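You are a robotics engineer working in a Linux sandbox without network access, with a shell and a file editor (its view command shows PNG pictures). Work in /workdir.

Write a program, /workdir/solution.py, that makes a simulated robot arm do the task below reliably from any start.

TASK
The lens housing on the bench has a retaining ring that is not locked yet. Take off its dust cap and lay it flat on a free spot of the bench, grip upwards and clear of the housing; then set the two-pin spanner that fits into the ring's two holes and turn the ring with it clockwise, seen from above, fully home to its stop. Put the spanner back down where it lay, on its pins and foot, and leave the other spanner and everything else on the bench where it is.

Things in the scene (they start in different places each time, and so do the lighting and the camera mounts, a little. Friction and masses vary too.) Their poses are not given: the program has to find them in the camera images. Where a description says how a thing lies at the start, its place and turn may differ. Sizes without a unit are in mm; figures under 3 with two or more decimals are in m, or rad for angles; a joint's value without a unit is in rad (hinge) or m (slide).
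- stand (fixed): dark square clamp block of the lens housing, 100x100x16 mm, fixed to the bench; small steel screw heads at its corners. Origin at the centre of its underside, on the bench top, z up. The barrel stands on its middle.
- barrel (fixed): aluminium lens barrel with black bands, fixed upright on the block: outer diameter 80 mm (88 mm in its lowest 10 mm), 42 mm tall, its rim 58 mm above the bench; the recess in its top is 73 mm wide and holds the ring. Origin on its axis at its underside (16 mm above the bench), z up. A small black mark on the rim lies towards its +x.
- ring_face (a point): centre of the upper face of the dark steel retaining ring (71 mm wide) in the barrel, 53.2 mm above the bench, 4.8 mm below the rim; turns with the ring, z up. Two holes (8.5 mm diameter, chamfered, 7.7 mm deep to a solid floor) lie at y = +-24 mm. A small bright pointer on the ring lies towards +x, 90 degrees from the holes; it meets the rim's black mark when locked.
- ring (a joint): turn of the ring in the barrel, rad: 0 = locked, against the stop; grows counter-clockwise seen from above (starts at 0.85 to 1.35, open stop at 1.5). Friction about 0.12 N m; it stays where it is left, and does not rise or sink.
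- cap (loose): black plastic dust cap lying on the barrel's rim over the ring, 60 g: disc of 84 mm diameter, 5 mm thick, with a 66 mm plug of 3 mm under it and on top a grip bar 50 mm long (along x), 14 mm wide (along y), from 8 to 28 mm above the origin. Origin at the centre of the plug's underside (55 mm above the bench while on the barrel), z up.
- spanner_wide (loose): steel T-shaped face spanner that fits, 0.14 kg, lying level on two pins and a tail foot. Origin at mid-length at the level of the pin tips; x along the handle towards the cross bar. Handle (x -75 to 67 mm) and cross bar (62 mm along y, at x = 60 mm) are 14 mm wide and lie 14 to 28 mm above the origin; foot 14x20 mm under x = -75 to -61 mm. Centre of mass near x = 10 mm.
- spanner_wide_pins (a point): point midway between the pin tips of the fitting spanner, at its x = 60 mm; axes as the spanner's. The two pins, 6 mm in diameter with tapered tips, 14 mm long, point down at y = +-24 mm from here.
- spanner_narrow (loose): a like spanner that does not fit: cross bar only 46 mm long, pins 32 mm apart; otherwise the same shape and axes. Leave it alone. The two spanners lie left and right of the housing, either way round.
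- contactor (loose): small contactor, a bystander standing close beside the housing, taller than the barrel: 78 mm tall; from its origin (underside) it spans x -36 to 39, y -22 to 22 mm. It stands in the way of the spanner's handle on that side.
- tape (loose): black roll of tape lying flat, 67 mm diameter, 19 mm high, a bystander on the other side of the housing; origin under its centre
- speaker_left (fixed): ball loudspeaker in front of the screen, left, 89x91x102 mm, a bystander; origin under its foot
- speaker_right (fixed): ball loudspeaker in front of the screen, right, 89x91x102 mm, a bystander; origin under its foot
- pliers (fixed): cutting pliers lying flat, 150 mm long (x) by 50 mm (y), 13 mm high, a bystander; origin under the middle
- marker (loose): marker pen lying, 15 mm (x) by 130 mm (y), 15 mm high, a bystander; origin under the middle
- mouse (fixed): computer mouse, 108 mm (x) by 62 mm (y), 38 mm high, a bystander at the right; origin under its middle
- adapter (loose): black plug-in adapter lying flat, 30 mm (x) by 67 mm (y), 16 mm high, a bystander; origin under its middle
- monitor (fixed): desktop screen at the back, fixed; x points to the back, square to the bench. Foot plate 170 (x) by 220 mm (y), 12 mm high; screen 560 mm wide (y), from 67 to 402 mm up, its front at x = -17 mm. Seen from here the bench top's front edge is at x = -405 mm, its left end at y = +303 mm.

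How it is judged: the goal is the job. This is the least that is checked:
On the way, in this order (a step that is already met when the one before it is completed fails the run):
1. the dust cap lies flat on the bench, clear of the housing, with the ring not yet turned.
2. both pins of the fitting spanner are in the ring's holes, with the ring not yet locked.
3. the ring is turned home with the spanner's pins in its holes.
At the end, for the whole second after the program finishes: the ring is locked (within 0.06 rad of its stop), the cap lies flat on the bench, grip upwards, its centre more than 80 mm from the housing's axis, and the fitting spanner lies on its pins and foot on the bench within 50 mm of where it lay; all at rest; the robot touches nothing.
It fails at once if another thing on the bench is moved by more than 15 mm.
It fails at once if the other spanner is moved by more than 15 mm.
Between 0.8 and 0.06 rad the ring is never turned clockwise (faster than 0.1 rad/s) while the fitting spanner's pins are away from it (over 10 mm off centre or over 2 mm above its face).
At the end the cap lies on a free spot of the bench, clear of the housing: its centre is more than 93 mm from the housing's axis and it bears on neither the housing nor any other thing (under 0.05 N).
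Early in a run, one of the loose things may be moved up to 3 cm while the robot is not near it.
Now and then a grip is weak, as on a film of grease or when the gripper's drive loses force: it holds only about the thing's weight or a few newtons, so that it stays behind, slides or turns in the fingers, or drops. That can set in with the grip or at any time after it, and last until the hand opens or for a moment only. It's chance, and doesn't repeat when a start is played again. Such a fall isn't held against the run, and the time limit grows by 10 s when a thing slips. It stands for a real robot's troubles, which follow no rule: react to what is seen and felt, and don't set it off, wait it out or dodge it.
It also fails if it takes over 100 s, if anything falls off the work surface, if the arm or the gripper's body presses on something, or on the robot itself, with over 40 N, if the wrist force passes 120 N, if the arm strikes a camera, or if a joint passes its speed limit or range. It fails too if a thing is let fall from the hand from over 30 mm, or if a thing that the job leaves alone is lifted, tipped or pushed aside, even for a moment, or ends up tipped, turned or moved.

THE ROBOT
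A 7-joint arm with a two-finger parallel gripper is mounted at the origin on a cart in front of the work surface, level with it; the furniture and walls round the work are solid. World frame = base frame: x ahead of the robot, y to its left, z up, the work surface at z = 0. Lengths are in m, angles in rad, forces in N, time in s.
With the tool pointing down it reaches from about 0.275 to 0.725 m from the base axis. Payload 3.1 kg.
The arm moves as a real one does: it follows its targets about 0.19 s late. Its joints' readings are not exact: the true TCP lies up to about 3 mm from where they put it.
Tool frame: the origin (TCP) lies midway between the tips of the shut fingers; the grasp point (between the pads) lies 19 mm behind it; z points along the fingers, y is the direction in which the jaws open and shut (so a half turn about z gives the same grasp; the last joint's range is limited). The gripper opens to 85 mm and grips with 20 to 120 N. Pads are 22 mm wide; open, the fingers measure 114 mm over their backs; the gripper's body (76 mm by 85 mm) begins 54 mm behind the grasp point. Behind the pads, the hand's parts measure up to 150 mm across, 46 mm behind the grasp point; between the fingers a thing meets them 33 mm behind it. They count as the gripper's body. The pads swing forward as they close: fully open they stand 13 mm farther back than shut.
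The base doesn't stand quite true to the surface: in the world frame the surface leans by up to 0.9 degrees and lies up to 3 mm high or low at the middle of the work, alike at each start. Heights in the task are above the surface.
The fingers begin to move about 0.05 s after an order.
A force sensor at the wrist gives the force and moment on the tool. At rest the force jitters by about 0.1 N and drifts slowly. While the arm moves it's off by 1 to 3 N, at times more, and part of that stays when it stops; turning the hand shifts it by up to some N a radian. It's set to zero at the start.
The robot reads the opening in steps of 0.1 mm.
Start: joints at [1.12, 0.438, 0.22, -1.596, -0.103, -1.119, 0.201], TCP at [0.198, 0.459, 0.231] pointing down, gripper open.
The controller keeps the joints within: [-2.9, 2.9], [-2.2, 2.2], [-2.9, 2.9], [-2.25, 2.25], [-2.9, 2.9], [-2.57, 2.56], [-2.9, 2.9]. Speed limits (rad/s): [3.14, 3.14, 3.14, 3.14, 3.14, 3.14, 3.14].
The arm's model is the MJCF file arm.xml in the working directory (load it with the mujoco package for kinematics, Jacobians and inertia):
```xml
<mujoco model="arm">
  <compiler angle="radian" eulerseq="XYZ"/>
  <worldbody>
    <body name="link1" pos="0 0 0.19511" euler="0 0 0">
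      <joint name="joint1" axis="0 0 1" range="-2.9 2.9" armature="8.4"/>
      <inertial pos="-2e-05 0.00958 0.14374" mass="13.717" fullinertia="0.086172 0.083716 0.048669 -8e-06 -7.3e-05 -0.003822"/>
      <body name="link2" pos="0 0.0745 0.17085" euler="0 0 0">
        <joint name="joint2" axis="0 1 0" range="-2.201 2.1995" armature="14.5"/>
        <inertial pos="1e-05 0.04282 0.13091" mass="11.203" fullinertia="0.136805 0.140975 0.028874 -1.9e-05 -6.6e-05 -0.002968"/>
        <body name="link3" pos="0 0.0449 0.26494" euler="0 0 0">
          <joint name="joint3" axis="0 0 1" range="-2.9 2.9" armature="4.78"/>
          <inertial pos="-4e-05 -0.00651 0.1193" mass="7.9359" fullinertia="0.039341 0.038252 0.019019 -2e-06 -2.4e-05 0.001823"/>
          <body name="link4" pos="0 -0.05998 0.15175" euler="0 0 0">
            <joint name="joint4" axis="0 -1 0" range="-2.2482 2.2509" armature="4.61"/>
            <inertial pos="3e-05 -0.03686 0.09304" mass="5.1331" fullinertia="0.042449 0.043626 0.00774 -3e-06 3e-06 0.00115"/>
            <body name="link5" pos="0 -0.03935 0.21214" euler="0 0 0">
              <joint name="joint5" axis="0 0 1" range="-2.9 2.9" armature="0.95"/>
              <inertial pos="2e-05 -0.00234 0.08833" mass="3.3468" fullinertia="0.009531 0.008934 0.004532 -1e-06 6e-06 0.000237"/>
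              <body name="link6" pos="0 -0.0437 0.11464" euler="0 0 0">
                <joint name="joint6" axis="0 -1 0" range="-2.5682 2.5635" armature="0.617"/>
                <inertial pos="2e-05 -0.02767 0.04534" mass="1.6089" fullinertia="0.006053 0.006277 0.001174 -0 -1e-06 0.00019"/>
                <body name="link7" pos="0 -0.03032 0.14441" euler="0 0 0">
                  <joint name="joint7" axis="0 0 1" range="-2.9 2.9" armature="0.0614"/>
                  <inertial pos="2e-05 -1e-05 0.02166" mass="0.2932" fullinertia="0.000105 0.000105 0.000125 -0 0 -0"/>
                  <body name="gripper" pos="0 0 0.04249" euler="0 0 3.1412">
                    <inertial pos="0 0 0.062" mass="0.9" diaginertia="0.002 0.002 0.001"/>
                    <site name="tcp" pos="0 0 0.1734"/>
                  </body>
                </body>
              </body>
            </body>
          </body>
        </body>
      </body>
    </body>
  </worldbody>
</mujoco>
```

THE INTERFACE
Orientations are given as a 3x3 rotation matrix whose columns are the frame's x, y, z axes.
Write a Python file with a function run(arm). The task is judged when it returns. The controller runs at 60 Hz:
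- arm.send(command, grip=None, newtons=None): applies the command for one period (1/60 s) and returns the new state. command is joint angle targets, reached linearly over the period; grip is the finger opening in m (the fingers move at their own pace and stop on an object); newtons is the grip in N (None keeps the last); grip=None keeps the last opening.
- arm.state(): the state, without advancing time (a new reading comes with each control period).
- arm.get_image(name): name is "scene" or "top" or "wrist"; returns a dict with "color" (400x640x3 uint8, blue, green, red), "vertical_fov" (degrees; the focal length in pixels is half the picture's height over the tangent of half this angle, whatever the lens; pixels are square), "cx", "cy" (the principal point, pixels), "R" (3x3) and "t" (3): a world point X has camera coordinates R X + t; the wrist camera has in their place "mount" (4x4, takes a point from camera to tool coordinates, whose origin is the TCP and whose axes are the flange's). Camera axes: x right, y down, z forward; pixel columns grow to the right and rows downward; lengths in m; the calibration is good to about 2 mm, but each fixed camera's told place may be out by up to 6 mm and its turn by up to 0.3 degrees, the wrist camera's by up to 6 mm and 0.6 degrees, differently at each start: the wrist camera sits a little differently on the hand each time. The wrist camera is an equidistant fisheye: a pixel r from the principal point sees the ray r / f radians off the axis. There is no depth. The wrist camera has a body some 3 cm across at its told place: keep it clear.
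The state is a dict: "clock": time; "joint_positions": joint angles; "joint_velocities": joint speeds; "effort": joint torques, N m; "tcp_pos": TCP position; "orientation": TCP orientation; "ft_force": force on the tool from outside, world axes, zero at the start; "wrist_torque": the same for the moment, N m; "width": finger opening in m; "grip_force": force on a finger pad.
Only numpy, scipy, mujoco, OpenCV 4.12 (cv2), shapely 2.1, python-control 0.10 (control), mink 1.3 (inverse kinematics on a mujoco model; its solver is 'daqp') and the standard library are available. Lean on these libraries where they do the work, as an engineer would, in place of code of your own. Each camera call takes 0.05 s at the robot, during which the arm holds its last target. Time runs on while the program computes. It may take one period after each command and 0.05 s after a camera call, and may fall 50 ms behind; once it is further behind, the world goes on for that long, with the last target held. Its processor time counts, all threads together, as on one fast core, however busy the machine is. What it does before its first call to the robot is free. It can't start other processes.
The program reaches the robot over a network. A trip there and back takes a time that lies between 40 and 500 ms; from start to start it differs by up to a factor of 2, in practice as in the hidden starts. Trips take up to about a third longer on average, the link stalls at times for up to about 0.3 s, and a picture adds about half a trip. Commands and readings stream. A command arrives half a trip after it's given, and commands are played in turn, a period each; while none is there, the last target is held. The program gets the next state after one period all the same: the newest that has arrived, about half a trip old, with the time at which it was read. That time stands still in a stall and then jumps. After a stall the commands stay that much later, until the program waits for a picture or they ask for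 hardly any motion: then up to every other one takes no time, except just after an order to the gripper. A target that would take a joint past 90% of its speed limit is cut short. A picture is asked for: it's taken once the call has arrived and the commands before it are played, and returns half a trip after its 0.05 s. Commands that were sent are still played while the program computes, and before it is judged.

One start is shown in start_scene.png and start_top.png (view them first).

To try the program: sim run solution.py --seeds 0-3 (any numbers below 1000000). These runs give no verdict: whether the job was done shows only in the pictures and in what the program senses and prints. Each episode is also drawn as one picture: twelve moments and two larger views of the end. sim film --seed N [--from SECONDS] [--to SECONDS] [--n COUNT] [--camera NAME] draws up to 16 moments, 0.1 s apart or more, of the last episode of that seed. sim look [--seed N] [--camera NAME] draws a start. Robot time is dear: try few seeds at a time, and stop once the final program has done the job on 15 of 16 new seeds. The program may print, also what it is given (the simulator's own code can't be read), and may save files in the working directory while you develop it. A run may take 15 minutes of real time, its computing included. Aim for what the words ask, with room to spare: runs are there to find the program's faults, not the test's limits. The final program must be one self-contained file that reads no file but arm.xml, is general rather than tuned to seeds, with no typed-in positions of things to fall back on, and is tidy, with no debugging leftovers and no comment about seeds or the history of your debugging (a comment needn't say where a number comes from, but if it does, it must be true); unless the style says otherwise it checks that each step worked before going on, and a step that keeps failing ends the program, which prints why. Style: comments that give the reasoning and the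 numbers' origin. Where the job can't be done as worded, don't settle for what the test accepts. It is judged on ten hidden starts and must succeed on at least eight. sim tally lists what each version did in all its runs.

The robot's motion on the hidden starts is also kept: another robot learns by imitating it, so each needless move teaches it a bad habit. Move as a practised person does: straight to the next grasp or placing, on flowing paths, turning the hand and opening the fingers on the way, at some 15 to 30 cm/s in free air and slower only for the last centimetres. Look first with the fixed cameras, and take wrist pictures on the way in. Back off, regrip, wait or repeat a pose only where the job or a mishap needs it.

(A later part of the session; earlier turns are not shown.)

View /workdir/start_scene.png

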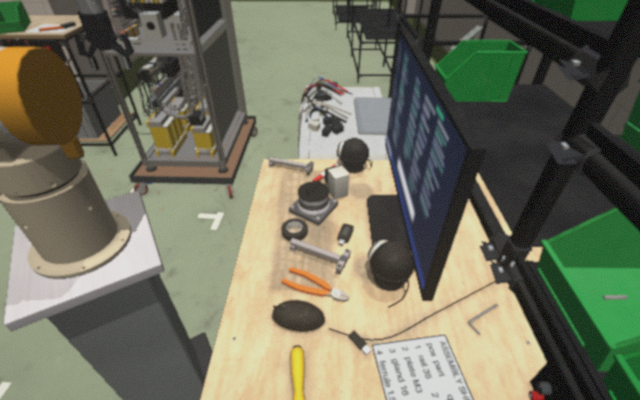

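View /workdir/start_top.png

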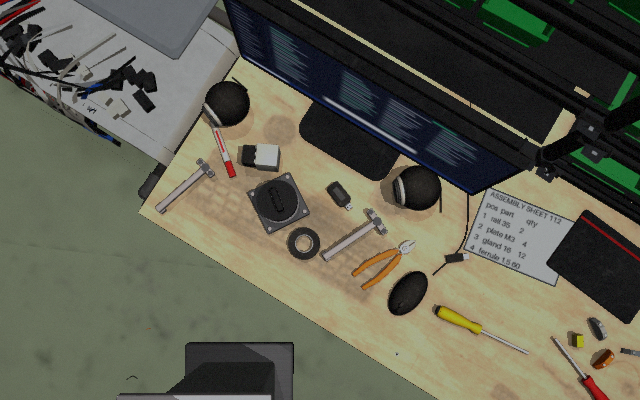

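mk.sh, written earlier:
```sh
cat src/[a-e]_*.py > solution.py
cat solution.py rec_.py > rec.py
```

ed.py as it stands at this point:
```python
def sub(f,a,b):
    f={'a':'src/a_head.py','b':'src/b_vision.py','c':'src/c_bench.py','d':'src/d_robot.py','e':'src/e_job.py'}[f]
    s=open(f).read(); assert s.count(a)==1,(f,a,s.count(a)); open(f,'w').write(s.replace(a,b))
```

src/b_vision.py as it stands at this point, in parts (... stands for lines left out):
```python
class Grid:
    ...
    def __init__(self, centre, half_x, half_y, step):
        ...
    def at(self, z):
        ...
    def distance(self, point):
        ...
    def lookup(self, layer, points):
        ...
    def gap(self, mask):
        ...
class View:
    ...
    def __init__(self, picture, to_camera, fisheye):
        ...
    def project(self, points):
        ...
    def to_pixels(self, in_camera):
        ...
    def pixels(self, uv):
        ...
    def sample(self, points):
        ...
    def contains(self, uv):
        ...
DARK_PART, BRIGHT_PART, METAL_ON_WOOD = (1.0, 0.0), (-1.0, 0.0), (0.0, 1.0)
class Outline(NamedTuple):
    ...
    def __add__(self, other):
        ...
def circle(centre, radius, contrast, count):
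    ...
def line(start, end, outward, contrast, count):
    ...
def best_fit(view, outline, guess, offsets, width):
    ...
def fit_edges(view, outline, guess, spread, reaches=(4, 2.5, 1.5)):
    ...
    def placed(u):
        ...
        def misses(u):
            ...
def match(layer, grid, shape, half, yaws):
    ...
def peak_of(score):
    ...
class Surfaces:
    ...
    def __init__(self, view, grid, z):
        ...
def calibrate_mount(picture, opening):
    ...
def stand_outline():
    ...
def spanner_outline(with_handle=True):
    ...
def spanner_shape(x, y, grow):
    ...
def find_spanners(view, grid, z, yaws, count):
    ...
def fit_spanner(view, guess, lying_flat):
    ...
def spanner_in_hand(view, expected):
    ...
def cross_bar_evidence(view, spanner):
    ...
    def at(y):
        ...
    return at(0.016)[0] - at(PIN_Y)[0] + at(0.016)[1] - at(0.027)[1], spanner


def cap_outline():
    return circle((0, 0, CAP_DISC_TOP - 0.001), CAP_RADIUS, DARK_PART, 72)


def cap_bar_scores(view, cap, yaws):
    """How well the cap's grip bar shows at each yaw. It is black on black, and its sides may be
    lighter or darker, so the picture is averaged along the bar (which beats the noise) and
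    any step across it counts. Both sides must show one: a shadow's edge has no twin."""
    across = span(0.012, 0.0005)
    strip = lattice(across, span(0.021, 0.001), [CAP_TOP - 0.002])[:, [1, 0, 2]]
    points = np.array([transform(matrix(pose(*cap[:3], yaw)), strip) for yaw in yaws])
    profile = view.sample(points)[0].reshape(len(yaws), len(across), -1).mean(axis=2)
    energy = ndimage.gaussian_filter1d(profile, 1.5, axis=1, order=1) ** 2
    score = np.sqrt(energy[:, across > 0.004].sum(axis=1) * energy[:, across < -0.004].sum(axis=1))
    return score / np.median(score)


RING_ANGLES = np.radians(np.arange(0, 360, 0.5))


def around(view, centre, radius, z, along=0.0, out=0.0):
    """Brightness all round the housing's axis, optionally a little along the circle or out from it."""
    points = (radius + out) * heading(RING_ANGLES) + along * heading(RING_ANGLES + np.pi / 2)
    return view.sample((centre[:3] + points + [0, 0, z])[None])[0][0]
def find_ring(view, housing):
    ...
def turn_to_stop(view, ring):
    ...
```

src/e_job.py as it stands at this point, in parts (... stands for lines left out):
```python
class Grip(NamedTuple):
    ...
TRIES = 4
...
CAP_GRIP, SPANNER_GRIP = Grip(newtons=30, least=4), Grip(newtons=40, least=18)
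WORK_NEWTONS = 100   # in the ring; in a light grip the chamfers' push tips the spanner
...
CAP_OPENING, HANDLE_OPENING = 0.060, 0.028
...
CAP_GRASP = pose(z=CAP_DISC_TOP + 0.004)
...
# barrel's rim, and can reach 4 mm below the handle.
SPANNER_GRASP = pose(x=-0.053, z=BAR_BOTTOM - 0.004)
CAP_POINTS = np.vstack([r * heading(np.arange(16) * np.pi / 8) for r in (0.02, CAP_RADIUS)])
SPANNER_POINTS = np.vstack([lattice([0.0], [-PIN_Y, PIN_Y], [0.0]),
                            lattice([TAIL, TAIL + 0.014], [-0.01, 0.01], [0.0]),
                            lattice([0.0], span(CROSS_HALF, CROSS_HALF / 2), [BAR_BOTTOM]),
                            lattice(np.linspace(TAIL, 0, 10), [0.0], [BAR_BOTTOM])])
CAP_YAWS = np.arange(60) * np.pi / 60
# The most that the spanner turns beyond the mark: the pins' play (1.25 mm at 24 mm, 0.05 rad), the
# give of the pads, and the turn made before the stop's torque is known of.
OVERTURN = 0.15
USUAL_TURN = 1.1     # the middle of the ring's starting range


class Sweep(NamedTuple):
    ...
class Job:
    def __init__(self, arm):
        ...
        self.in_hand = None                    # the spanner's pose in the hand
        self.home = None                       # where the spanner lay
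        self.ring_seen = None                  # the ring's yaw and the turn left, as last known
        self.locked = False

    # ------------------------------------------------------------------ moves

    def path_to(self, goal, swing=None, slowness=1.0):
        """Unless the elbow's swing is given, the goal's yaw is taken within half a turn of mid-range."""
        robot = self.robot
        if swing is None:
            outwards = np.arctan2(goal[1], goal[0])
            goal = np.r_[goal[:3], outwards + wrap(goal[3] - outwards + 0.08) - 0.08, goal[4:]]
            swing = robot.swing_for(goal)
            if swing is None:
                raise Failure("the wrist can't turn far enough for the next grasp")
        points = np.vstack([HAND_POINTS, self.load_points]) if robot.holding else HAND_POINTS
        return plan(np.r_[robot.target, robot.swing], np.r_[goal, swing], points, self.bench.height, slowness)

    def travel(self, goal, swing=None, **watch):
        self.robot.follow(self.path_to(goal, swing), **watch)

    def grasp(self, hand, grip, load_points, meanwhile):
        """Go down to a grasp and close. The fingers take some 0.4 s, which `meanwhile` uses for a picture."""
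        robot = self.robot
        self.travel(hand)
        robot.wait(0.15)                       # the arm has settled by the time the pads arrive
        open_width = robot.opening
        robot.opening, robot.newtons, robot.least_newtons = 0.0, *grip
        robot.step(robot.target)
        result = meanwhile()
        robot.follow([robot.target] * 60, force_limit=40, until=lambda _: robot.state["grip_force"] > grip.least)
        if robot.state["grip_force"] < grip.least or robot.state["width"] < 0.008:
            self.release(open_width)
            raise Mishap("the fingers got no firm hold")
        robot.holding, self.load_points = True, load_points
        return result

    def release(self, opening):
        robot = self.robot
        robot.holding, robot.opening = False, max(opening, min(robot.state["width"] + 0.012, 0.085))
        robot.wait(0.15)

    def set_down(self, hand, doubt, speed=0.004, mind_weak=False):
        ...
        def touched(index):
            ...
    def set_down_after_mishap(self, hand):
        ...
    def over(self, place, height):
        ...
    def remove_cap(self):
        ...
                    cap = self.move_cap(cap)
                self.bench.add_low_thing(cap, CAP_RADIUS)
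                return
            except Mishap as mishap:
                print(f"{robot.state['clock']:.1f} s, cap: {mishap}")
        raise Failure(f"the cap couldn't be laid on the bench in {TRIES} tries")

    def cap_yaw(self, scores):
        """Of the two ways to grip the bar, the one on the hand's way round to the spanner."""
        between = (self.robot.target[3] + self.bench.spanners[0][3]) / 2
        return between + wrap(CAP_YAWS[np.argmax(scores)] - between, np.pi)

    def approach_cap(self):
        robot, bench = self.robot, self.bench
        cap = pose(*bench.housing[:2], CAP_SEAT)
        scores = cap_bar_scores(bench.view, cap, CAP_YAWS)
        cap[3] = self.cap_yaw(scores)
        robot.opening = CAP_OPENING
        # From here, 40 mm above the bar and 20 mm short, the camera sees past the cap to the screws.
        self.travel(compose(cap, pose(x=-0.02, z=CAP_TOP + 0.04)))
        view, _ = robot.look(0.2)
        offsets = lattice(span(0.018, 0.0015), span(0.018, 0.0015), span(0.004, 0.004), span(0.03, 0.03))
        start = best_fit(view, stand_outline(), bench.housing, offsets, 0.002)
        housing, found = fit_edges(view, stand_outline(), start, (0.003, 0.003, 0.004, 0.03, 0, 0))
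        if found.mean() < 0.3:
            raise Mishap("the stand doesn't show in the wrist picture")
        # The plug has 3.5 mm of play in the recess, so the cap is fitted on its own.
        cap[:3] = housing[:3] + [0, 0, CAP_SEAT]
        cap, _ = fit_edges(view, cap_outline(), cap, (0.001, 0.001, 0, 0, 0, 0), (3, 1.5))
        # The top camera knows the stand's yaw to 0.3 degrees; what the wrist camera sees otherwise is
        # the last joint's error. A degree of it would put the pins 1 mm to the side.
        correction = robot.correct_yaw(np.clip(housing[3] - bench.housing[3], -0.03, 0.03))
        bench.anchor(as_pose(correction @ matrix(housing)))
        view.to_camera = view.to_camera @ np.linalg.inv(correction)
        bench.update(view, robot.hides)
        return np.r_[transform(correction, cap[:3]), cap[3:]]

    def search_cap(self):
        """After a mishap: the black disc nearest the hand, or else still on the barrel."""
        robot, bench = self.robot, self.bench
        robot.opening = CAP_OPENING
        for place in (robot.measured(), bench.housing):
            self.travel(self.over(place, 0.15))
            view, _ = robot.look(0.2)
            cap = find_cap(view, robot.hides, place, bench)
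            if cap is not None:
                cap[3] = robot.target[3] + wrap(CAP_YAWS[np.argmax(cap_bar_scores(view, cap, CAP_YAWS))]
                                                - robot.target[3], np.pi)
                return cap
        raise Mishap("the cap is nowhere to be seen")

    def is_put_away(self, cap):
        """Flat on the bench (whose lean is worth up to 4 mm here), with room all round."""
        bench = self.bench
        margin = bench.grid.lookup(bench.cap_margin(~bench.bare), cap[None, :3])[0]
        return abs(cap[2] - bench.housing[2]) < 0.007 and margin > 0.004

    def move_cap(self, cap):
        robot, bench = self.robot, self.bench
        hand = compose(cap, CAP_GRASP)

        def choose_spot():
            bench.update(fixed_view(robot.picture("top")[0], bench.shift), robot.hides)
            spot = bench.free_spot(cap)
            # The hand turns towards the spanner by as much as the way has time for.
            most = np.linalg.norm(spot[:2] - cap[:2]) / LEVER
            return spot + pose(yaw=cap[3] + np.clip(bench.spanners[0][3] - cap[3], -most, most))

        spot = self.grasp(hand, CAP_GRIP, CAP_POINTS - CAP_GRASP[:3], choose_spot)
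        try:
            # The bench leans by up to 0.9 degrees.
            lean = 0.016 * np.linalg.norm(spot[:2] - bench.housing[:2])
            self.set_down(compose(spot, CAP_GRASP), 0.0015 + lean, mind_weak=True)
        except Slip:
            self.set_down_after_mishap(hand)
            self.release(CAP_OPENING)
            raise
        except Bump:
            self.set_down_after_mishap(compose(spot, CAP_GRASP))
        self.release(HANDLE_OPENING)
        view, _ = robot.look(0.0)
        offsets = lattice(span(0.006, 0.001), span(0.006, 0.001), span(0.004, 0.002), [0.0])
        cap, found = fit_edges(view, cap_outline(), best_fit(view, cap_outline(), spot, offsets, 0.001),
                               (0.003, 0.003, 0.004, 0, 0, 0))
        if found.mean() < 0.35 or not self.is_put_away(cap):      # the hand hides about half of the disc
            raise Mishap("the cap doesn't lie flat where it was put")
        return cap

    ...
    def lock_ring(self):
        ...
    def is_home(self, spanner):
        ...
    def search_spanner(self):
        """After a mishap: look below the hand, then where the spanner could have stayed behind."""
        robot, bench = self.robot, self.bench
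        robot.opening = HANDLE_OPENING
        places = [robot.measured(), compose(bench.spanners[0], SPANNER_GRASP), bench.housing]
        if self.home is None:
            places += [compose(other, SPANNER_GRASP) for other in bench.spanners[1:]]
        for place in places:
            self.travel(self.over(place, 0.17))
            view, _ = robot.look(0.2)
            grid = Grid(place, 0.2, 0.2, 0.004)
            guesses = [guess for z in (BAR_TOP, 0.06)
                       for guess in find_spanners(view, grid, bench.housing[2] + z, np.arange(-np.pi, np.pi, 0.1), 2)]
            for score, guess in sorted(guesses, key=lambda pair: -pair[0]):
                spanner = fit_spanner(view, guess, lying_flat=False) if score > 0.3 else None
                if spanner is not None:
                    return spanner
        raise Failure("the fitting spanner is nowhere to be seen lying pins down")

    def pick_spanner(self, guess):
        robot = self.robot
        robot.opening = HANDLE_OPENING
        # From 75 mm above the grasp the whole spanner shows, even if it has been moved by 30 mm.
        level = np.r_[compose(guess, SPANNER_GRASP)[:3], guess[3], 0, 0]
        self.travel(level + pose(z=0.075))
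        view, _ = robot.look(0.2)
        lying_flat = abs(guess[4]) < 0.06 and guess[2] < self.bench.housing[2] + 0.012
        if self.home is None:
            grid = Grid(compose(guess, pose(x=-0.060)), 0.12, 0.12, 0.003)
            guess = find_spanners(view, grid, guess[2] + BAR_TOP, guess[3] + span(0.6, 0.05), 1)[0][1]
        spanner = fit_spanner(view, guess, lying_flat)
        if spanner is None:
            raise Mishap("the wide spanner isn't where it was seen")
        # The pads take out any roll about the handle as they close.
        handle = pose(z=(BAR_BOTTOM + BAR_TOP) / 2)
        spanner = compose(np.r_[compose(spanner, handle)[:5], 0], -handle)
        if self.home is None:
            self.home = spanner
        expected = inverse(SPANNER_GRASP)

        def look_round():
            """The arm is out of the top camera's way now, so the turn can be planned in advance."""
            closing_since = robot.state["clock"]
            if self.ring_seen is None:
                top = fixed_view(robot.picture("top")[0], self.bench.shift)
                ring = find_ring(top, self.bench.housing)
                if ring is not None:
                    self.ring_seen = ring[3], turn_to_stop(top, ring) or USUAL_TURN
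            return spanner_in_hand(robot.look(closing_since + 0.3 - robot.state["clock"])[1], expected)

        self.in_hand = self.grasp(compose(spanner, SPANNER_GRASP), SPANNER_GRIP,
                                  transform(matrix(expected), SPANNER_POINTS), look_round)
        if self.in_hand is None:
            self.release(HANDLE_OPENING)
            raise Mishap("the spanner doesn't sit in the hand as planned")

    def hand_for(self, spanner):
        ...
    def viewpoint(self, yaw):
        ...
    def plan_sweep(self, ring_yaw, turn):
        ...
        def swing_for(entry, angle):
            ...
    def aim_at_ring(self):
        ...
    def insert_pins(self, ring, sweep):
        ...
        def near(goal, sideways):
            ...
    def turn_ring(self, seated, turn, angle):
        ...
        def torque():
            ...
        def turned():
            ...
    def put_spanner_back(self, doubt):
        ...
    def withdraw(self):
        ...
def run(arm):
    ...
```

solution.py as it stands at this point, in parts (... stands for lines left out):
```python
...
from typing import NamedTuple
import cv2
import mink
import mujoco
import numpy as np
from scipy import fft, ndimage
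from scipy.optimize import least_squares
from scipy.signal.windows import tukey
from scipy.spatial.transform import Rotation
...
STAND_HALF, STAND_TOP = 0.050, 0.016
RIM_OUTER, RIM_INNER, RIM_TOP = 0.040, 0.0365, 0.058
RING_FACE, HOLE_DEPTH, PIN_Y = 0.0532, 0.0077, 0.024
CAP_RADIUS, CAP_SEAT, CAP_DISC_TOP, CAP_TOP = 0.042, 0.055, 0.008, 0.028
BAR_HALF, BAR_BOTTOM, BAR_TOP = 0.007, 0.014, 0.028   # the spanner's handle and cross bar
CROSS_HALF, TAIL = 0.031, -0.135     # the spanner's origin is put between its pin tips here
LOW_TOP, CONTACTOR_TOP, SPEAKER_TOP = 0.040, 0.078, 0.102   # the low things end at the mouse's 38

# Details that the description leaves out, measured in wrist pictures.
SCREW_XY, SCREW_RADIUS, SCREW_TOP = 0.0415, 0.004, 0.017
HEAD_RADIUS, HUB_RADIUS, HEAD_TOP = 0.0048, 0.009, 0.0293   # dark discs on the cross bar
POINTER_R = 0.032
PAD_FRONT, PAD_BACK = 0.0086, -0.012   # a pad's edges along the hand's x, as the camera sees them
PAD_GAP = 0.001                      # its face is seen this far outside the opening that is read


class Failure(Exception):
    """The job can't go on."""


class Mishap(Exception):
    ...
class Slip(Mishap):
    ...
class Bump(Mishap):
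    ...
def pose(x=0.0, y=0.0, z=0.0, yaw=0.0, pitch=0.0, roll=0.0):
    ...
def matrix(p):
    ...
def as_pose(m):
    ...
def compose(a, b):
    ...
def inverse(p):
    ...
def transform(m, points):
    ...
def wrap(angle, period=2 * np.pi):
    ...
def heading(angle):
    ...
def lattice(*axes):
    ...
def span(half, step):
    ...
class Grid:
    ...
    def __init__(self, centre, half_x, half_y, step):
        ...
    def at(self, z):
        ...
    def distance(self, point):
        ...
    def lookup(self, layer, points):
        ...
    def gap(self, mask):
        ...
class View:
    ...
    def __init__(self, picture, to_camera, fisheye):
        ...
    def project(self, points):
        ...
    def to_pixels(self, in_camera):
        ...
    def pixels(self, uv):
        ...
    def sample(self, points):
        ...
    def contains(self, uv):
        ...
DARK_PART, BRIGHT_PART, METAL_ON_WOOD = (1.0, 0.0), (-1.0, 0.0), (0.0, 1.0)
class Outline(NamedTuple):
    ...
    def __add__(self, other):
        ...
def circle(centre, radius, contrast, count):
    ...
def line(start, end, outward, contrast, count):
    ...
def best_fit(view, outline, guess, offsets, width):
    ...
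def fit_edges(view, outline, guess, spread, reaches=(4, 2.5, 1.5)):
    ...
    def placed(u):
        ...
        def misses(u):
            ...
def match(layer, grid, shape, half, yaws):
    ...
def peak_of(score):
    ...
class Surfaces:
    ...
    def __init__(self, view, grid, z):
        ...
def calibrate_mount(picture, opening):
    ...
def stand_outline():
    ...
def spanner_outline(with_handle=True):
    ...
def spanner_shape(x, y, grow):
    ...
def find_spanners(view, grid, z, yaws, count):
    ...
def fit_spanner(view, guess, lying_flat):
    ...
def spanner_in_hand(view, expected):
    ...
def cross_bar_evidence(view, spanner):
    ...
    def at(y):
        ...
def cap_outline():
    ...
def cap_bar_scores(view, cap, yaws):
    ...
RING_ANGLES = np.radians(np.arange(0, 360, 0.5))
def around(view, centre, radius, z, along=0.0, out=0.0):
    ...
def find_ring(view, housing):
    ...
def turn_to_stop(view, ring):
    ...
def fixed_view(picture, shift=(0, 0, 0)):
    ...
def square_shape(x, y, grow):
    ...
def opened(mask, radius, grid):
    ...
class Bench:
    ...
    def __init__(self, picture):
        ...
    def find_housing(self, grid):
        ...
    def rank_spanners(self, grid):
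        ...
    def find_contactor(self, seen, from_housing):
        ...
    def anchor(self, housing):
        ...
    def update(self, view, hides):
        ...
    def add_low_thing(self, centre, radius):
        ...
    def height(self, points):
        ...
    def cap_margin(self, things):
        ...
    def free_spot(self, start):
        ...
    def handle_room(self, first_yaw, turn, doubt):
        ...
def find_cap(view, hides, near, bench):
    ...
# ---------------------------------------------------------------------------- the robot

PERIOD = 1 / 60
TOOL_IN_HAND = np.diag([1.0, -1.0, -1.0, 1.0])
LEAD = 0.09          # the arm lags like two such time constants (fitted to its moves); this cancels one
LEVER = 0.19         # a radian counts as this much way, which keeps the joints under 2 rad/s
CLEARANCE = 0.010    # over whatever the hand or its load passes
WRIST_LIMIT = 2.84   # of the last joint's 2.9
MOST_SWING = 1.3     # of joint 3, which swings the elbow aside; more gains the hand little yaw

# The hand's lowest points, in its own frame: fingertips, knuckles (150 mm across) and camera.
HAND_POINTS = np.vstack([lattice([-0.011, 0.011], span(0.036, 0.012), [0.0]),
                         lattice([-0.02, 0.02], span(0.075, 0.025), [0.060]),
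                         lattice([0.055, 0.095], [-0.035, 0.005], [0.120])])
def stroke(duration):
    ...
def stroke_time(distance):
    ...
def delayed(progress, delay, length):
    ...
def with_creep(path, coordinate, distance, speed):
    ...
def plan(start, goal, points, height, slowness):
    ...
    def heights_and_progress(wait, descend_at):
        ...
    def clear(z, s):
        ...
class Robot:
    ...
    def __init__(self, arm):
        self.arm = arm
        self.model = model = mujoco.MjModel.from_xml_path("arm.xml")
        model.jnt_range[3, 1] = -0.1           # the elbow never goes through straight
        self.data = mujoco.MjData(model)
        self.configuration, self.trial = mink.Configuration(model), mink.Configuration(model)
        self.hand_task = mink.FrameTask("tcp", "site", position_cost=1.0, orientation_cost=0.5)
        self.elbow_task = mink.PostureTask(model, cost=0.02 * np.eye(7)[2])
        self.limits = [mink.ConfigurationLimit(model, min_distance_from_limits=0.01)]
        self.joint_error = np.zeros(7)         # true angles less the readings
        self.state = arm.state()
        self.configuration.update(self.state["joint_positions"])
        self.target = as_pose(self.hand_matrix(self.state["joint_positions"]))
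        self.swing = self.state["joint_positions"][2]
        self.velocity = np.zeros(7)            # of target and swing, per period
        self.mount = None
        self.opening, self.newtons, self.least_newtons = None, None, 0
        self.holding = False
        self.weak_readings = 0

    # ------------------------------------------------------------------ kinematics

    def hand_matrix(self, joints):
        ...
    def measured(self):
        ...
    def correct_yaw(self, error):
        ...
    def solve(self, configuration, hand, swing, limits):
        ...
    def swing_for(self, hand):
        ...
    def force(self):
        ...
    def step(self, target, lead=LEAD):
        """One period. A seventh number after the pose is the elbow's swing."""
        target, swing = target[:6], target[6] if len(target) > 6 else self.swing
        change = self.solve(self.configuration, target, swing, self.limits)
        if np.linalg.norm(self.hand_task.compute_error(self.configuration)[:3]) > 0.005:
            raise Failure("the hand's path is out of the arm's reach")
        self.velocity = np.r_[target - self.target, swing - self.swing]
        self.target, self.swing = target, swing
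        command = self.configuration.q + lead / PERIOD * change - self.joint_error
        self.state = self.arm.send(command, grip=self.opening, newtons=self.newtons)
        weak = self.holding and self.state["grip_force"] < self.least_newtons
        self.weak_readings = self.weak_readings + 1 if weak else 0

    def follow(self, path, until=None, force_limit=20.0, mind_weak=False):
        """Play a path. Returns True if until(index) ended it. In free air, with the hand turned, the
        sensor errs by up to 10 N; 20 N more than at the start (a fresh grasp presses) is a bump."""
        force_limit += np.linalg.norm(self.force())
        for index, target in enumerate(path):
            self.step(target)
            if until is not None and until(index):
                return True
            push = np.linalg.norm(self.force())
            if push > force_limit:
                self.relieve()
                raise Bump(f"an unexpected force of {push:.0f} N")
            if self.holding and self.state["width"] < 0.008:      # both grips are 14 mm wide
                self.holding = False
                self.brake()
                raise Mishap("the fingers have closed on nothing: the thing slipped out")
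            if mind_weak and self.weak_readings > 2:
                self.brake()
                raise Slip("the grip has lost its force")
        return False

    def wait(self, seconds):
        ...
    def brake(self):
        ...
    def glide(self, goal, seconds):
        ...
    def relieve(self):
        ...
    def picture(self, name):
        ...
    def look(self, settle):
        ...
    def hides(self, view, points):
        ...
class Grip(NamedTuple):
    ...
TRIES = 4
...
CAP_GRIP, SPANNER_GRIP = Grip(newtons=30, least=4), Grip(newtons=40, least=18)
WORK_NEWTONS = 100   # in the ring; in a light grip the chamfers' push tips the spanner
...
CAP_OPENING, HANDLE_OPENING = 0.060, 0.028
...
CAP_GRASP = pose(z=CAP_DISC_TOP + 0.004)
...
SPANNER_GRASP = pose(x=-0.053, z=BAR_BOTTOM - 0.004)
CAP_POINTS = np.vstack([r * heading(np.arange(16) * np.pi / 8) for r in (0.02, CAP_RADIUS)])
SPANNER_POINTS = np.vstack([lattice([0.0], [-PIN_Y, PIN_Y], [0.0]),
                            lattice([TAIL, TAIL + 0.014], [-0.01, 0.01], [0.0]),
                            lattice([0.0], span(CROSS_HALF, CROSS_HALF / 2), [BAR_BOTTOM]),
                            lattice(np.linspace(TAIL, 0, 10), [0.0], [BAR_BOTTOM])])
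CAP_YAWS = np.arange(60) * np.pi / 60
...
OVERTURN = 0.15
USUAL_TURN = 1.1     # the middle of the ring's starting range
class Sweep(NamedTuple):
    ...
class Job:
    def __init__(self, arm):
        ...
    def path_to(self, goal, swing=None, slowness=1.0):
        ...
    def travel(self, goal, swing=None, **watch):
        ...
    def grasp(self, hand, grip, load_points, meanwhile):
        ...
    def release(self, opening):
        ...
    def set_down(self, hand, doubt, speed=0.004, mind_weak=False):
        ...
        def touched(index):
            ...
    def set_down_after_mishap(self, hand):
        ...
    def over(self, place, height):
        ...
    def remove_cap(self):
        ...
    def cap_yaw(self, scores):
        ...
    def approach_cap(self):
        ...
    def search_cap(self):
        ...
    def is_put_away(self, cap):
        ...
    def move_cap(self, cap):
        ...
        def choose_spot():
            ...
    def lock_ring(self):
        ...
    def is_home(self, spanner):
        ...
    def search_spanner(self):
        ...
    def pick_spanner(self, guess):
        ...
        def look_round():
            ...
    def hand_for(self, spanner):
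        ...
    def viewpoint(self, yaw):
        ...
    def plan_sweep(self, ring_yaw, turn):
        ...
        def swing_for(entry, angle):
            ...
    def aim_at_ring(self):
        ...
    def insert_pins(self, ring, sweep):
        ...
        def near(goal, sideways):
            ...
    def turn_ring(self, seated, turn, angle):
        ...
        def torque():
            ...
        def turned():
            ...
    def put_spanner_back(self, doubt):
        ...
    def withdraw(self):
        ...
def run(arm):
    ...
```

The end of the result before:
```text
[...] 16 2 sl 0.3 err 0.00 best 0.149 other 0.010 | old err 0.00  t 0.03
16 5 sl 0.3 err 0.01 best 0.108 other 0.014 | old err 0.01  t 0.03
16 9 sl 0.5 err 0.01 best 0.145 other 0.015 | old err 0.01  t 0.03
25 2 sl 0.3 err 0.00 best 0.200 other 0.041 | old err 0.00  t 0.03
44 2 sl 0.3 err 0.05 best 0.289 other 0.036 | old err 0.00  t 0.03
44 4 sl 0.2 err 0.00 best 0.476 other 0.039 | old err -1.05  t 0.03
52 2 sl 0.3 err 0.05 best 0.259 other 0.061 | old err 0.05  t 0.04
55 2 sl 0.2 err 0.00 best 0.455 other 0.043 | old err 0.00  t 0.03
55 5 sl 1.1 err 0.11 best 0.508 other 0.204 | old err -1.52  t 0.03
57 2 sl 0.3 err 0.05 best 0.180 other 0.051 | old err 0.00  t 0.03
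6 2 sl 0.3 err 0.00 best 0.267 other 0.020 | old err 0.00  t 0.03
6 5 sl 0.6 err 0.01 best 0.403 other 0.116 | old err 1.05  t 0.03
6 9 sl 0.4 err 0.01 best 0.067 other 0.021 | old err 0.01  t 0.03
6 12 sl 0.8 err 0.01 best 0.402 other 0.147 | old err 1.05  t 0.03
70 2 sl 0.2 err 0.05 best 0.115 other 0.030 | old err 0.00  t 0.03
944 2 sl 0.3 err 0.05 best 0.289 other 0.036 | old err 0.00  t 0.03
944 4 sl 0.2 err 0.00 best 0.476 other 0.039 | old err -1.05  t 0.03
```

```bash
cd /workdir && python - <<'E'
from ed import sub
sub('a','''POINTER_R = 0.032
''','''POINTER_R = 0.032
RIB_PITCH, RIB_Y = 0.009, 0.0073     # five upright ribs on each side of the cap's bar
''')
s=open('src/b_vision.py').read(); i=s.index('def cap_bar_scores'); j=s.index('RING_ANGLES =')
s=s[:i]+'''CAP_YAWS = np.arange(60) * np.pi / 60


def cap_yaw_from_afar(view, cap):
    """The yaw of the cap's grip bar in the top picture. It is black on black, and its sides may be
    lighter or darker, so the picture is averaged along the bar (which beats the noise) and
    any step across it counts. Both sides must show one: a shadow's edge has no twin."""
    across = span(0.012, 0.0005)
    strip = lattice(across, span(0.021, 0.001), [CAP_TOP - 0.002])[:, [1, 0, 2]]
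    points = np.array([transform(matrix(pose(*cap[:3], yaw)), strip) for yaw in CAP_YAWS])
    profile = view.sample(points)[0].reshape(len(CAP_YAWS), len(across), -1).mean(axis=2)
    energy = ndimage.gaussian_filter1d(profile, 1.5, axis=1, order=1) ** 2
    return CAP_YAWS[np.argmax(energy[:, across > 0.004].sum(axis=1) * energy[:, across < -0.004].sum(axis=1))]


def cap_yaw_from_close(view, cap):
    """The same in a wrist picture, where the ribs show brighter than the gaps between them.
    None if they don't: the cap may lie grip downwards."""
    ribs = lattice(span(2 * RIB_PITCH, RIB_PITCH), [-RIB_Y, RIB_Y], CAP_TOP - np.arange(0.002, 0.015, 0.003))
    points = np.vstack([ribs + [dx, 0, 0] for dx in (0, -RIB_PITCH / 2, RIB_PITCH / 2)])
    shifts = lattice(span(0.003, 0.001), span(0.003, 0.001), [0.0])[:, None]
    scores = []
    for yaw in CAP_YAWS:
        on, before, after = np.split(view.sample(transform(matrix(pose(*cap[:3], yaw)), points) + shifts)[0], 3, axis=1)
        scores.append((on - np.maximum(before, after)).mean(axis=1).max())
    return CAP_YAWS[np.argmax(scores)] if max(scores) - np.median(scores) > 0.05 else None


'''+s[j:]
open('src/b_vision.py','w').write(s)
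sub('d','''        self.weak_readings = 0

''','''        self.weak_readings = 0
        self.last_held = self.state["tcp_pos"]  # where to look first for a thing that has gone

''')
sub('d','''        self.weak_readings = self.weak_readings + 1 if weak else 0
''','''        self.weak_readings = self.weak_readings + 1 if weak else 0
        if self.opening == 0 and self.state["width"] > EMPTY:
            self.last_held = self.state["tcp_pos"]
''')
sub('d','''self.state["width"] < 0.008:      # both grips are 14 mm wide''','''self.state["width"] < EMPTY:''')
sub('d','''WRIST_LIMIT =''','''EMPTY = 0.008        # fingers closed further than this hold nothing: both grips are 14 mm wide
WRIST_LIMIT =''')
sub('d','''force_limit += np.linalg.norm(self.force())''','''force_limit += min(np.linalg.norm(self.force()), 30)''')
sub('e','''CAP_YAWS = np.arange(60) * np.pi / 60
''','')
sub('e','''def path_to(self, goal, swing=None, slowness=1.0):
        """Unless the elbow's swing is given, the goal's yaw is taken within half a turn of mid-range."""''','''def path_to(self, goal, swing=None, slowness=1.0, floor=-np.inf):
        """Unless the elbow's swing is given, the goal's yaw is taken within half a turn of mid-range.
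        `floor` is the height of something that the bench's map doesn't hold."""''')
sub('e','''points, self.bench.height, slowness)''','''points,
                    lambda at: np.maximum(self.bench.height(at), floor), slowness)''')
s=open('src/e_job.py').read(); i=s.index('    def grasp('); j=s.index('    def release(')
s=s[:i]+'''    def grasp(self, hand, grip, load_points, meanwhile, strayed):
        """Go down to a grasp and close. The fingers take some 0.4 s, which `meanwhile` uses for a picture."""
        robot = self.robot
        top = hand[2] + 0.018                  # of either grip; below it the hand only goes straight down
        if strayed:
            # A thing that has fallen may lie askew or on another, so the fingers feel their way down.
            # If they touch, they go back by more than they will swing forward in closing.
            if self.feel_down(hand + pose(z=0.007), 0.007, 0.008, floor=top):
                robot.glide(robot.target + pose(z=0.008), 0.3)
        else:
            robot.follow(self.path_to(hand, floor=top))
        robot.wait(0.15)                       # the arm has settled by the time the pads arrive
        open_width = robot.opening
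        robot.opening, robot.newtons, robot.least_newtons = 0.0, *grip
        robot.step(robot.target)
        result = meanwhile()
        robot.follow([robot.target] * 60, force_limit=40, until=lambda _: robot.state["grip_force"] > grip.least)
        if robot.state["grip_force"] < grip.least or robot.state["width"] < EMPTY:
            raise Mishap("the fingers got no firm hold")
        robot.holding, self.load_points = True, load_points
        return result

'''+s[j:]
open('src/e_job.py','w').write(s)
E
sed -n 60,125p src/e_job.py
```

```text
            swing = robot.swing_for(goal)
            if swing is None:
                raise Failure("the wrist can't turn far enough for the next grasp")
        points = np.vstack([HAND_POINTS, self.load_points]) if robot.holding else HAND_POINTS
        return plan(np.r_[robot.target, robot.swing], np.r_[goal, swing], points,
                    lambda at: np.maximum(self.bench.height(at), floor), slowness)

    def travel(self, goal, swing=None, **watch):
        self.robot.follow(self.path_to(goal, swing), **watch)

    def grasp(self, hand, grip, load_points, meanwhile, strayed):
        """Go down to a grasp and close. The fingers take some 0.4 s, which `meanwhile` uses for a picture."""
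        robot = self.robot
        top = hand[2] + 0.018                  # of either grip; below it the hand only goes straight down
        if strayed:
            # A thing that has fallen may lie askew or on another, so the fingers feel their way down.
            # If they touch, they go back by more than they will swing forward in closing.
            if self.feel_down(hand + pose(z=0.007), 0.007, 0.008, floor=top):
                robot.glide(robot.target + pose(z=0.008), 0.3)
        else:
            robot.follow(self.path_to(hand, floor=top))
        robot.wait(0.15)                       # the arm has settled by the time the pads arrive
        open_width = robot.opening
        robot.opening, robot.newtons, robot.least_newtons = 0.0, *grip
        robot.step(robot.target)
        result = meanwhile()
        robot.follow([robot.target] * 60, force_limit=40, until=lambda _: robot.state["grip_force"] > grip.least)
        if robot.state["grip_force"] < grip.least or robot.state["width"] < EMPTY:
            raise Mishap("the fingers got no firm hold")
        robot.holding, self.load_points = True, load_points
        return result

    def release(self, opening):
        robot = self.robot
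        robot.holding, robot.opening = False, max(opening, min(robot.state["width"] + 0.012, 0.085))
        robot.wait(0.15)

    def set_down(self, hand, doubt, speed=0.004, mind_weak=False):
        """Carry the load to where it should touch, `doubt` being how far the height may be off. That
        stretch is crept: the arm is 15 N/mm stiff and learns of a touch a third of a second late."""
        robot = self.robot
        path = self.path_to(hand + pose(z=doubt + 0.002))
        slow_from = len(path)
        path = with_creep(path, 2, 2 * doubt + 0.002, speed)
        in_air = []

        def touched(index):
            if index < slow_from:
                in_air.append(robot.force()[2])
                return False
            slow = robot.state["tcp_pos"][2] < hand[2] + doubt + 0.004
            return slow and robot.force()[2] > np.median(in_air[-60:]) + 2.5

        # A weak grip is worth stopping for while the load is still over the place it came from.
        near_start = np.linalg.norm(path[:slow_from, :2] - path[0, :2], axis=1) < 0.04
        first = int(near_start.sum()) if mind_weak else 0
        robot.follow(path[:first], until=touched, mind_weak=True)
        if robot.follow(path[first:], until=lambda index: touched(first + index)):
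            robot.step(np.r_[robot.target[:2], robot.state["tcp_pos"][2], robot.target[3:]], lead=0)

    def set_down_after_mishap(self, hand):
        """The load may hang up to 14 mm lower in the fingers, or askew."""
        try:
            self.set_down(hand + pose(z=0.006), 0.009, speed=0.008)
        except Bump:
            if self.robot.state["tcp_pos"][2] > hand[2] + 0.028:
```

```bash
cd /workdir && python - <<'E'
from ed import sub
sub('e','''            if self.feel_down(hand + pose(z=0.007), 0.007, 0.008, floor=top):''','''            if self.feel_down(hand + pose(z=0.007), 0.007, speed=0.008, floor=top):''')
sub('e','''        open_width = robot.opening
        robot.opening, robot.newtons, robot.least_newtons = 0.0, *grip
        robot.step(robot.target)
        result = meanwhile()
        robot.follow([robot.target] * 60, force_limit=40, until=lambda _: robot.state["grip_force"] > grip.least)
        if robot.state["grip_force"] < grip.least or robot.state["width"] < EMPTY:
            raise Mishap("the fingers got no firm hold")
        robot.holding, self.load_points = True, load_points
        return result
''','''        open_width = robot.opening
        for _ in range(2):                     # a weak hold is simply taken again
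            robot.opening, robot.newtons, robot.least_newtons = 0.0, *grip
            robot.step(robot.target)
            result = meanwhile()
            firm = robot.follow([robot.target] * 60, force_limit=40,
                                until=lambda _: robot.state["grip_force"] > grip.least)
            if firm and robot.state["width"] > EMPTY:
                robot.holding, self.load_points = True, load_points
                return result
            self.release(open_width)
            robot.wait(0.3)
        raise Mishap("the fingers got no firm hold")
''')
sub('e','''    def set_down(self, hand, doubt, speed=0.004, mind_weak=False):
        """Carry the load to where it should touch, `doubt` being how far the height may be off. That
        stretch is crept: the arm is 15 N/mm stiff and learns of a touch a third of a second late."""
        robot = self.robot
        path = self.path_to(hand + pose(z=doubt + 0.002))''','''    def feel_down(self, hand, doubt, speed=0.004, mind_weak=False, floor=-np.inf):
        """Go to where the hand or its load should touch, `doubt` being how far the height may be off.
        That stretch is crept: the arm is 15 N/mm stiff and learns of a touch half a second late.
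        Returns whether a touch was felt."""
        robot = self.robot
        path = self.path_to(hand + pose(z=doubt + 0.002), floor=floor)''')
sub('e','''        if robot.follow(path[first:], until=lambda index: touched(first + index)):
            robot.step(np.r_[robot.target[:2], robot.state["tcp_pos"][2], robot.target[3:]], lead=0)
''','''        felt = robot.follow(path[first:], until=lambda index: touched(first + index))
        if felt:
            robot.step(np.r_[robot.target[:2], robot.state["tcp_pos"][2], robot.target[3:]], lead=0)
        return felt
''')
s=open('src/e_job.py').read().replace('self.set_down(','self.feel_down(')
i=s.index('    def cap_yaw('); j=s.index('    def approach_cap')
s=s[:i]+s[j:]
i=s.index('    def search_cap('); j=s.index('    def is_put_away')
s=s[:i]+'''    def search_cap(self):
        """After a mishap: look where the cap left the fingers, then on the barrel."""
        robot, bench = self.robot, self.bench
        # Opened this far the fingers stay within the cap's disc, clear of whatever lies beside it.
        robot.opening = 0.040
        for place in (robot.last_held, bench.housing):
            self.travel(self.over(place, 0.15))
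            view, _ = robot.look(0.3)
            cap = find_cap(view, robot.hides, place, bench)
            yaw = None if cap is None else cap_yaw_from_close(view, cap)
            if yaw is not None:
                return pose(*cap[:3], robot.target[3] + wrap(yaw - robot.target[3], np.pi))
        raise Mishap("the cap is nowhere to be seen lying grip upwards")

'''+s[j:]
open('src/e_job.py','w').write(s)
sub('e','''        scores = cap_bar_scores(bench.view, cap, CAP_YAWS)
        cap[3] = self.cap_yaw(scores)
''','''        # Of the two ways to grip the bar, take the one on the hand's way round to the spanner.
        between = (robot.target[3] + bench.spanners[0][3]) / 2
        cap[3] = between + wrap(cap_yaw_from_afar(bench.view, cap) - between, np.pi)
''')
sub('e','''        # The top camera knows the stand's''','''        yaw = cap_yaw_from_close(view, cap)
        if yaw is not None:
            cap[3] += wrap(yaw - cap[3], np.pi)
        # The top camera knows the stand's''')
sub('e','''        hand = compose(cap, CAP_GRASP)

''','''        hand = compose(cap, CAP_GRASP)
        strayed = np.linalg.norm(cap[:3] - bench.housing[:3] - [0, 0, CAP_SEAT]) > 0.005

''')
sub('e',"CAP_GRASP[:3], choose_spot)","CAP_GRASP[:3], choose_spot, strayed)")
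sub('e','''            # The bench leans by up to 0.9 degrees.
            lean = 0.016 * np.linalg.norm(spot[:2] - bench.housing[:2])
            self.feel_down(compose(spot, CAP_GRASP), 0.0015 + lean, mind_weak=True)
''','''            if strayed:
                self.set_down_after_mishap(compose(spot, CAP_GRASP))
            else:                              # the bench leans by up to 0.9 degrees
                lean = 0.016 * np.linalg.norm(spot[:2] - bench.housing[:2])
                self.feel_down(compose(spot, CAP_GRASP), 0.0015 + lean, mind_weak=True)
''')
sub('e',"places = [robot.measured(), compose","places = [robot.last_held, compose")
sub('e','''SPANNER_POINTS), look_round)''','''SPANNER_POINTS), look_round, not lying_flat)''')
sub('e','''"""After a mishap: look below the hand, then where the spanner could have stayed behind."""''','''"""After a mishap: look where the spanner left the fingers, then where else it could be."""''')
E
sh mk.sh; sed -n 120,330p src/e_job.py
```

```text
        first = int(near_start.sum()) if mind_weak else 0
        robot.follow(path[:first], until=touched, mind_weak=True)
        felt = robot.follow(path[first:], until=lambda index: touched(first + index))
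        if felt:
            robot.step(np.r_[robot.target[:2], robot.state["tcp_pos"][2], robot.target[3:]], lead=0)
        return felt

    def set_down_after_mishap(self, hand):
        """The load may hang up to 14 mm lower in the fingers, or askew."""
        try:
            self.feel_down(hand + pose(z=0.006), 0.009, speed=0.008)
        except Bump:
            if self.robot.state["tcp_pos"][2] > hand[2] + 0.028:
                raise Failure("the load is caught on something, too high up to let go of it") from None

    def over(self, place, height):
        """The hand's pose that puts the wrist camera's line of sight on a place, without turning it."""
        return compose(pose(*place[:2], self.bench.housing[2] + height, self.robot.target[3]), pose(x=-0.02))

    # ------------------------------------------------------------------ the cap

    def remove_cap(self):
        robot = self.robot
        for attempt in range(TRIES):
            try:
                cap = self.search_cap() if attempt else self.approach_cap()
                if not self.is_put_away(cap):
                    cap = self.move_cap(cap)
                self.bench.add_low_thing(cap, CAP_RADIUS)
                return
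            except Mishap as mishap:
                print(f"{robot.state['clock']:.1f} s, cap: {mishap}")
        raise Failure(f"the cap couldn't be laid on the bench in {TRIES} tries")

    def approach_cap(self):
        robot, bench = self.robot, self.bench
        cap = pose(*bench.housing[:2], CAP_SEAT)
        # Of the two ways to grip the bar, take the one on the hand's way round to the spanner.
        between = (robot.target[3] + bench.spanners[0][3]) / 2
        cap[3] = between + wrap(cap_yaw_from_afar(bench.view, cap) - between, np.pi)
        robot.opening = CAP_OPENING
        # From here, 40 mm above the bar and 20 mm short, the camera sees past the cap to the screws.
        self.travel(compose(cap, pose(x=-0.02, z=CAP_TOP + 0.04)))
        view, _ = robot.look(0.2)
        offsets = lattice(span(0.018, 0.0015), span(0.018, 0.0015), span(0.004, 0.004), span(0.03, 0.03))
        start = best_fit(view, stand_outline(), bench.housing, offsets, 0.002)
        housing, found = fit_edges(view, stand_outline(), start, (0.003, 0.003, 0.004, 0.03, 0, 0))
        if found.mean() < 0.3:
            raise Mishap("the stand doesn't show in the wrist picture")
        # The plug has 3.5 mm of play in the recess, so the cap is fitted on its own.
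        cap[:3] = housing[:3] + [0, 0, CAP_SEAT]
        cap, _ = fit_edges(view, cap_outline(), cap, (0.001, 0.001, 0, 0, 0, 0), (3, 1.5))
        yaw = cap_yaw_from_close(view, cap)
        if yaw is not None:
            cap[3] += wrap(yaw - cap[3], np.pi)
        # The top camera knows the stand's yaw to 0.3 degrees; what the wrist camera sees otherwise is
        # the last joint's error. A degree of it would put the pins 1 mm to the side.
        correction = robot.correct_yaw(np.clip(housing[3] - bench.housing[3], -0.03, 0.03))
        bench.anchor(as_pose(correction @ matrix(housing)))
        view.to_camera = view.to_camera @ np.linalg.inv(correction)
        bench.update(view, robot.hides)
        return np.r_[transform(correction, cap[:3]), cap[3:]]

    def search_cap(self):
        """After a mishap: look where the cap left the fingers, then on the barrel."""
        robot, bench = self.robot, self.bench
        # Opened this far the fingers stay within the cap's disc, clear of whatever lies beside it.
        robot.opening = 0.040
        for place in (robot.last_held, bench.housing):
            self.travel(self.over(place, 0.15))
            view, _ = robot.look(0.3)
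            cap = find_cap(view, robot.hides, place, bench)
            yaw = None if cap is None else cap_yaw_from_close(view, cap)
            if yaw is not None:
                return pose(*cap[:3], robot.target[3] + wrap(yaw - robot.target[3], np.pi))
        raise Mishap("the cap is nowhere to be seen lying grip upwards")

    def is_put_away(self, cap):
        """Flat on the bench (whose lean is worth up to 4 mm here), with room all round."""
        bench = self.bench
        margin = bench.grid.lookup(bench.cap_margin(~bench.bare), cap[None, :3])[0]
        return abs(cap[2] - bench.housing[2]) < 0.007 and margin > 0.004

    def move_cap(self, cap):
        robot, bench = self.robot, self.bench
        hand = compose(cap, CAP_GRASP)
        strayed = np.linalg.norm(cap[:3] - bench.housing[:3] - [0, 0, CAP_SEAT]) > 0.005

        def choose_spot():
            bench.update(fixed_view(robot.picture("top")[0], bench.shift), robot.hides)
            spot = bench.free_spot(cap)
            # The hand turns towards the spanner by as much as the way has time for.
            most = np.linalg.norm(spot[:2] - cap[:2]) / LEVER
            return spot + pose(yaw=cap[3] + np.clip(bench.spanners[0][3] - cap[3], -most, most))

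        spot = self.grasp(hand, CAP_GRIP, CAP_POINTS - CAP_GRASP[:3], choose_spot, strayed)
        try:
            if strayed:
                self.set_down_after_mishap(compose(spot, CAP_GRASP))
            else:                              # the bench leans by up to 0.9 degrees
                lean = 0.016 * np.linalg.norm(spot[:2] - bench.housing[:2])
                self.feel_down(compose(spot, CAP_GRASP), 0.0015 + lean, mind_weak=True)
        except Slip:
            self.set_down_after_mishap(hand)
            self.release(CAP_OPENING)
            raise
        except Bump:
            self.set_down_after_mishap(compose(spot, CAP_GRASP))
        self.release(HANDLE_OPENING)
        view, _ = robot.look(0.0)
        offsets = lattice(span(0.006, 0.001), span(0.006, 0.001), span(0.004, 0.002), [0.0])
        cap, found = fit_edges(view, cap_outline(), best_fit(view, cap_outline(), spot, offsets, 0.001),
                               (0.003, 0.003, 0.004, 0, 0, 0))
        if found.mean() < 0.35 or not self.is_put_away(cap):      # the hand hides about half of the disc
            raise Mishap("the cap doesn't lie flat where it was put")
        return cap

    # ------------------------------------------------------------------ the spanner

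    def lock_ring(self):
        """Fetch the spanner, turn the ring and put the spanner back, from wherever a mishap left off."""
        robot = self.robot
        lost = False
        spanner = self.bench.spanners[0]
        for _ in range(TRIES + 1):
            try:
                if not robot.holding:
                    spanner = self.search_spanner() if lost else spanner
                    if self.locked and self.is_home(spanner):
                        return
                    self.pick_spanner(spanner)
                lost = True
                while not self.locked:
                    ring, turn, sweep = self.aim_at_ring()
                    # After a mishap the pointer may be found at the mark already.
                    self.locked = turn < 0.02 or self.turn_ring(self.insert_pins(ring, sweep), turn, sweep.angle)
                spanner = self.put_spanner_back(0.0)
                return
            except Mishap as mishap:
                print(f"{robot.state['clock']:.1f} s, spanner: {mishap}")
                lost = True
                if robot.holding and (isinstance(mishap, Slip) or robot.weak_readings):
                    # Laid on the bench it levels itself, and the next grasp starts afresh.
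                    try:
                        spanner = self.put_spanner_back(None)
                        lost = False
                    except Mishap as another:
                        print(f"{robot.state['clock']:.1f} s, spanner: {another}")
        raise Failure(f"the spanner's work couldn't be finished in {TRIES + 1} tries")

    def is_home(self, spanner):
        middles = [compose(p, pose(x=-0.060))[:3] for p in (spanner, self.home)]
        off = middles[0] - middles[1]
        return np.hypot(*off[:2]) < 0.02 and abs(off[2]) < 0.005 and np.abs(spanner[4:]).max() < 0.08

    def search_spanner(self):
        """After a mishap: look where the spanner left the fingers, then where else it could be."""
        robot, bench = self.robot, self.bench
        robot.opening = HANDLE_OPENING
        places = [robot.last_held, compose(bench.spanners[0], SPANNER_GRASP), bench.housing]
        if self.home is None:
            places += [compose(other, SPANNER_GRASP) for other in bench.spanners[1:]]
        for place in places:
            self.travel(self.over(place, 0.17))
            view, _ = robot.look(0.2)
            grid = Grid(place, 0.2, 0.2, 0.004)
            guesses = [guess for z in (BAR_TOP, 0.06)
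                       for guess in find_spanners(view, grid, bench.housing[2] + z, np.arange(-np.pi, np.pi, 0.1), 2)]
            for score, guess in sorted(guesses, key=lambda pair: -pair[0]):
                spanner = fit_spanner(view, guess, lying_flat=False) if score > 0.3 else None
                if spanner is not None:
                    return spanner
        raise Failure("the fitting spanner is nowhere to be seen lying pins down")

    def pick_spanner(self, guess):
        robot = self.robot
        robot.opening = HANDLE_OPENING
        # From 75 mm above the grasp the whole spanner shows, even if it has been moved by 30 mm.
        level = np.r_[compose(guess, SPANNER_GRASP)[:3], guess[3], 0, 0]
        self.travel(level + pose(z=0.075))
        view, _ = robot.look(0.2)
        lying_flat = abs(guess[4]) < 0.06 and guess[2] < self.bench.housing[2] + 0.012
        if self.home is None:
            grid = Grid(compose(guess, pose(x=-0.060)), 0.12, 0.12, 0.003)
            guess = find_spanners(view, grid, guess[2] + BAR_TOP, guess[3] + span(0.6, 0.05), 1)[0][1]
        spanner = fit_spanner(view, guess, lying_flat)
        if spanner is None:
            raise Mishap("the wide spanner isn't where it was seen")
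        # The pads take out any roll about the handle as they close.
        handle = pose(z=(BAR_BOTTOM + BAR_TOP) / 2)
        spanner = compose(np.r_[compose(spanner, handle)[:5], 0], -handle)
        if self.home is None:
            self.home = spanner
        expected = inverse(SPANNER_GRASP)

        def look_round():
            """The arm is out of the top camera's way now, so the turn can be planned in advance."""
            closing_since = robot.state["clock"]
            if self.ring_seen is None:
                top = fixed_view(robot.picture("top")[0], self.bench.shift)
                ring = find_ring(top, self.bench.housing)
                if ring is not None:
                    self.ring_seen = ring[3], turn_to_stop(top, ring) or USUAL_TURN
            return spanner_in_hand(robot.look(closing_since + 0.3 - robot.state["clock"])[1], expected)

        self.in_hand = self.grasp(compose(spanner, SPANNER_GRASP), SPANNER_GRIP,
                                  transform(matrix(expected), SPANNER_POINTS), look_round, not lying_flat)
        if self.in_hand is None:
            self.release(HANDLE_OPENING)
            raise Mishap("the spanner doesn't sit in the hand as planned")
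```

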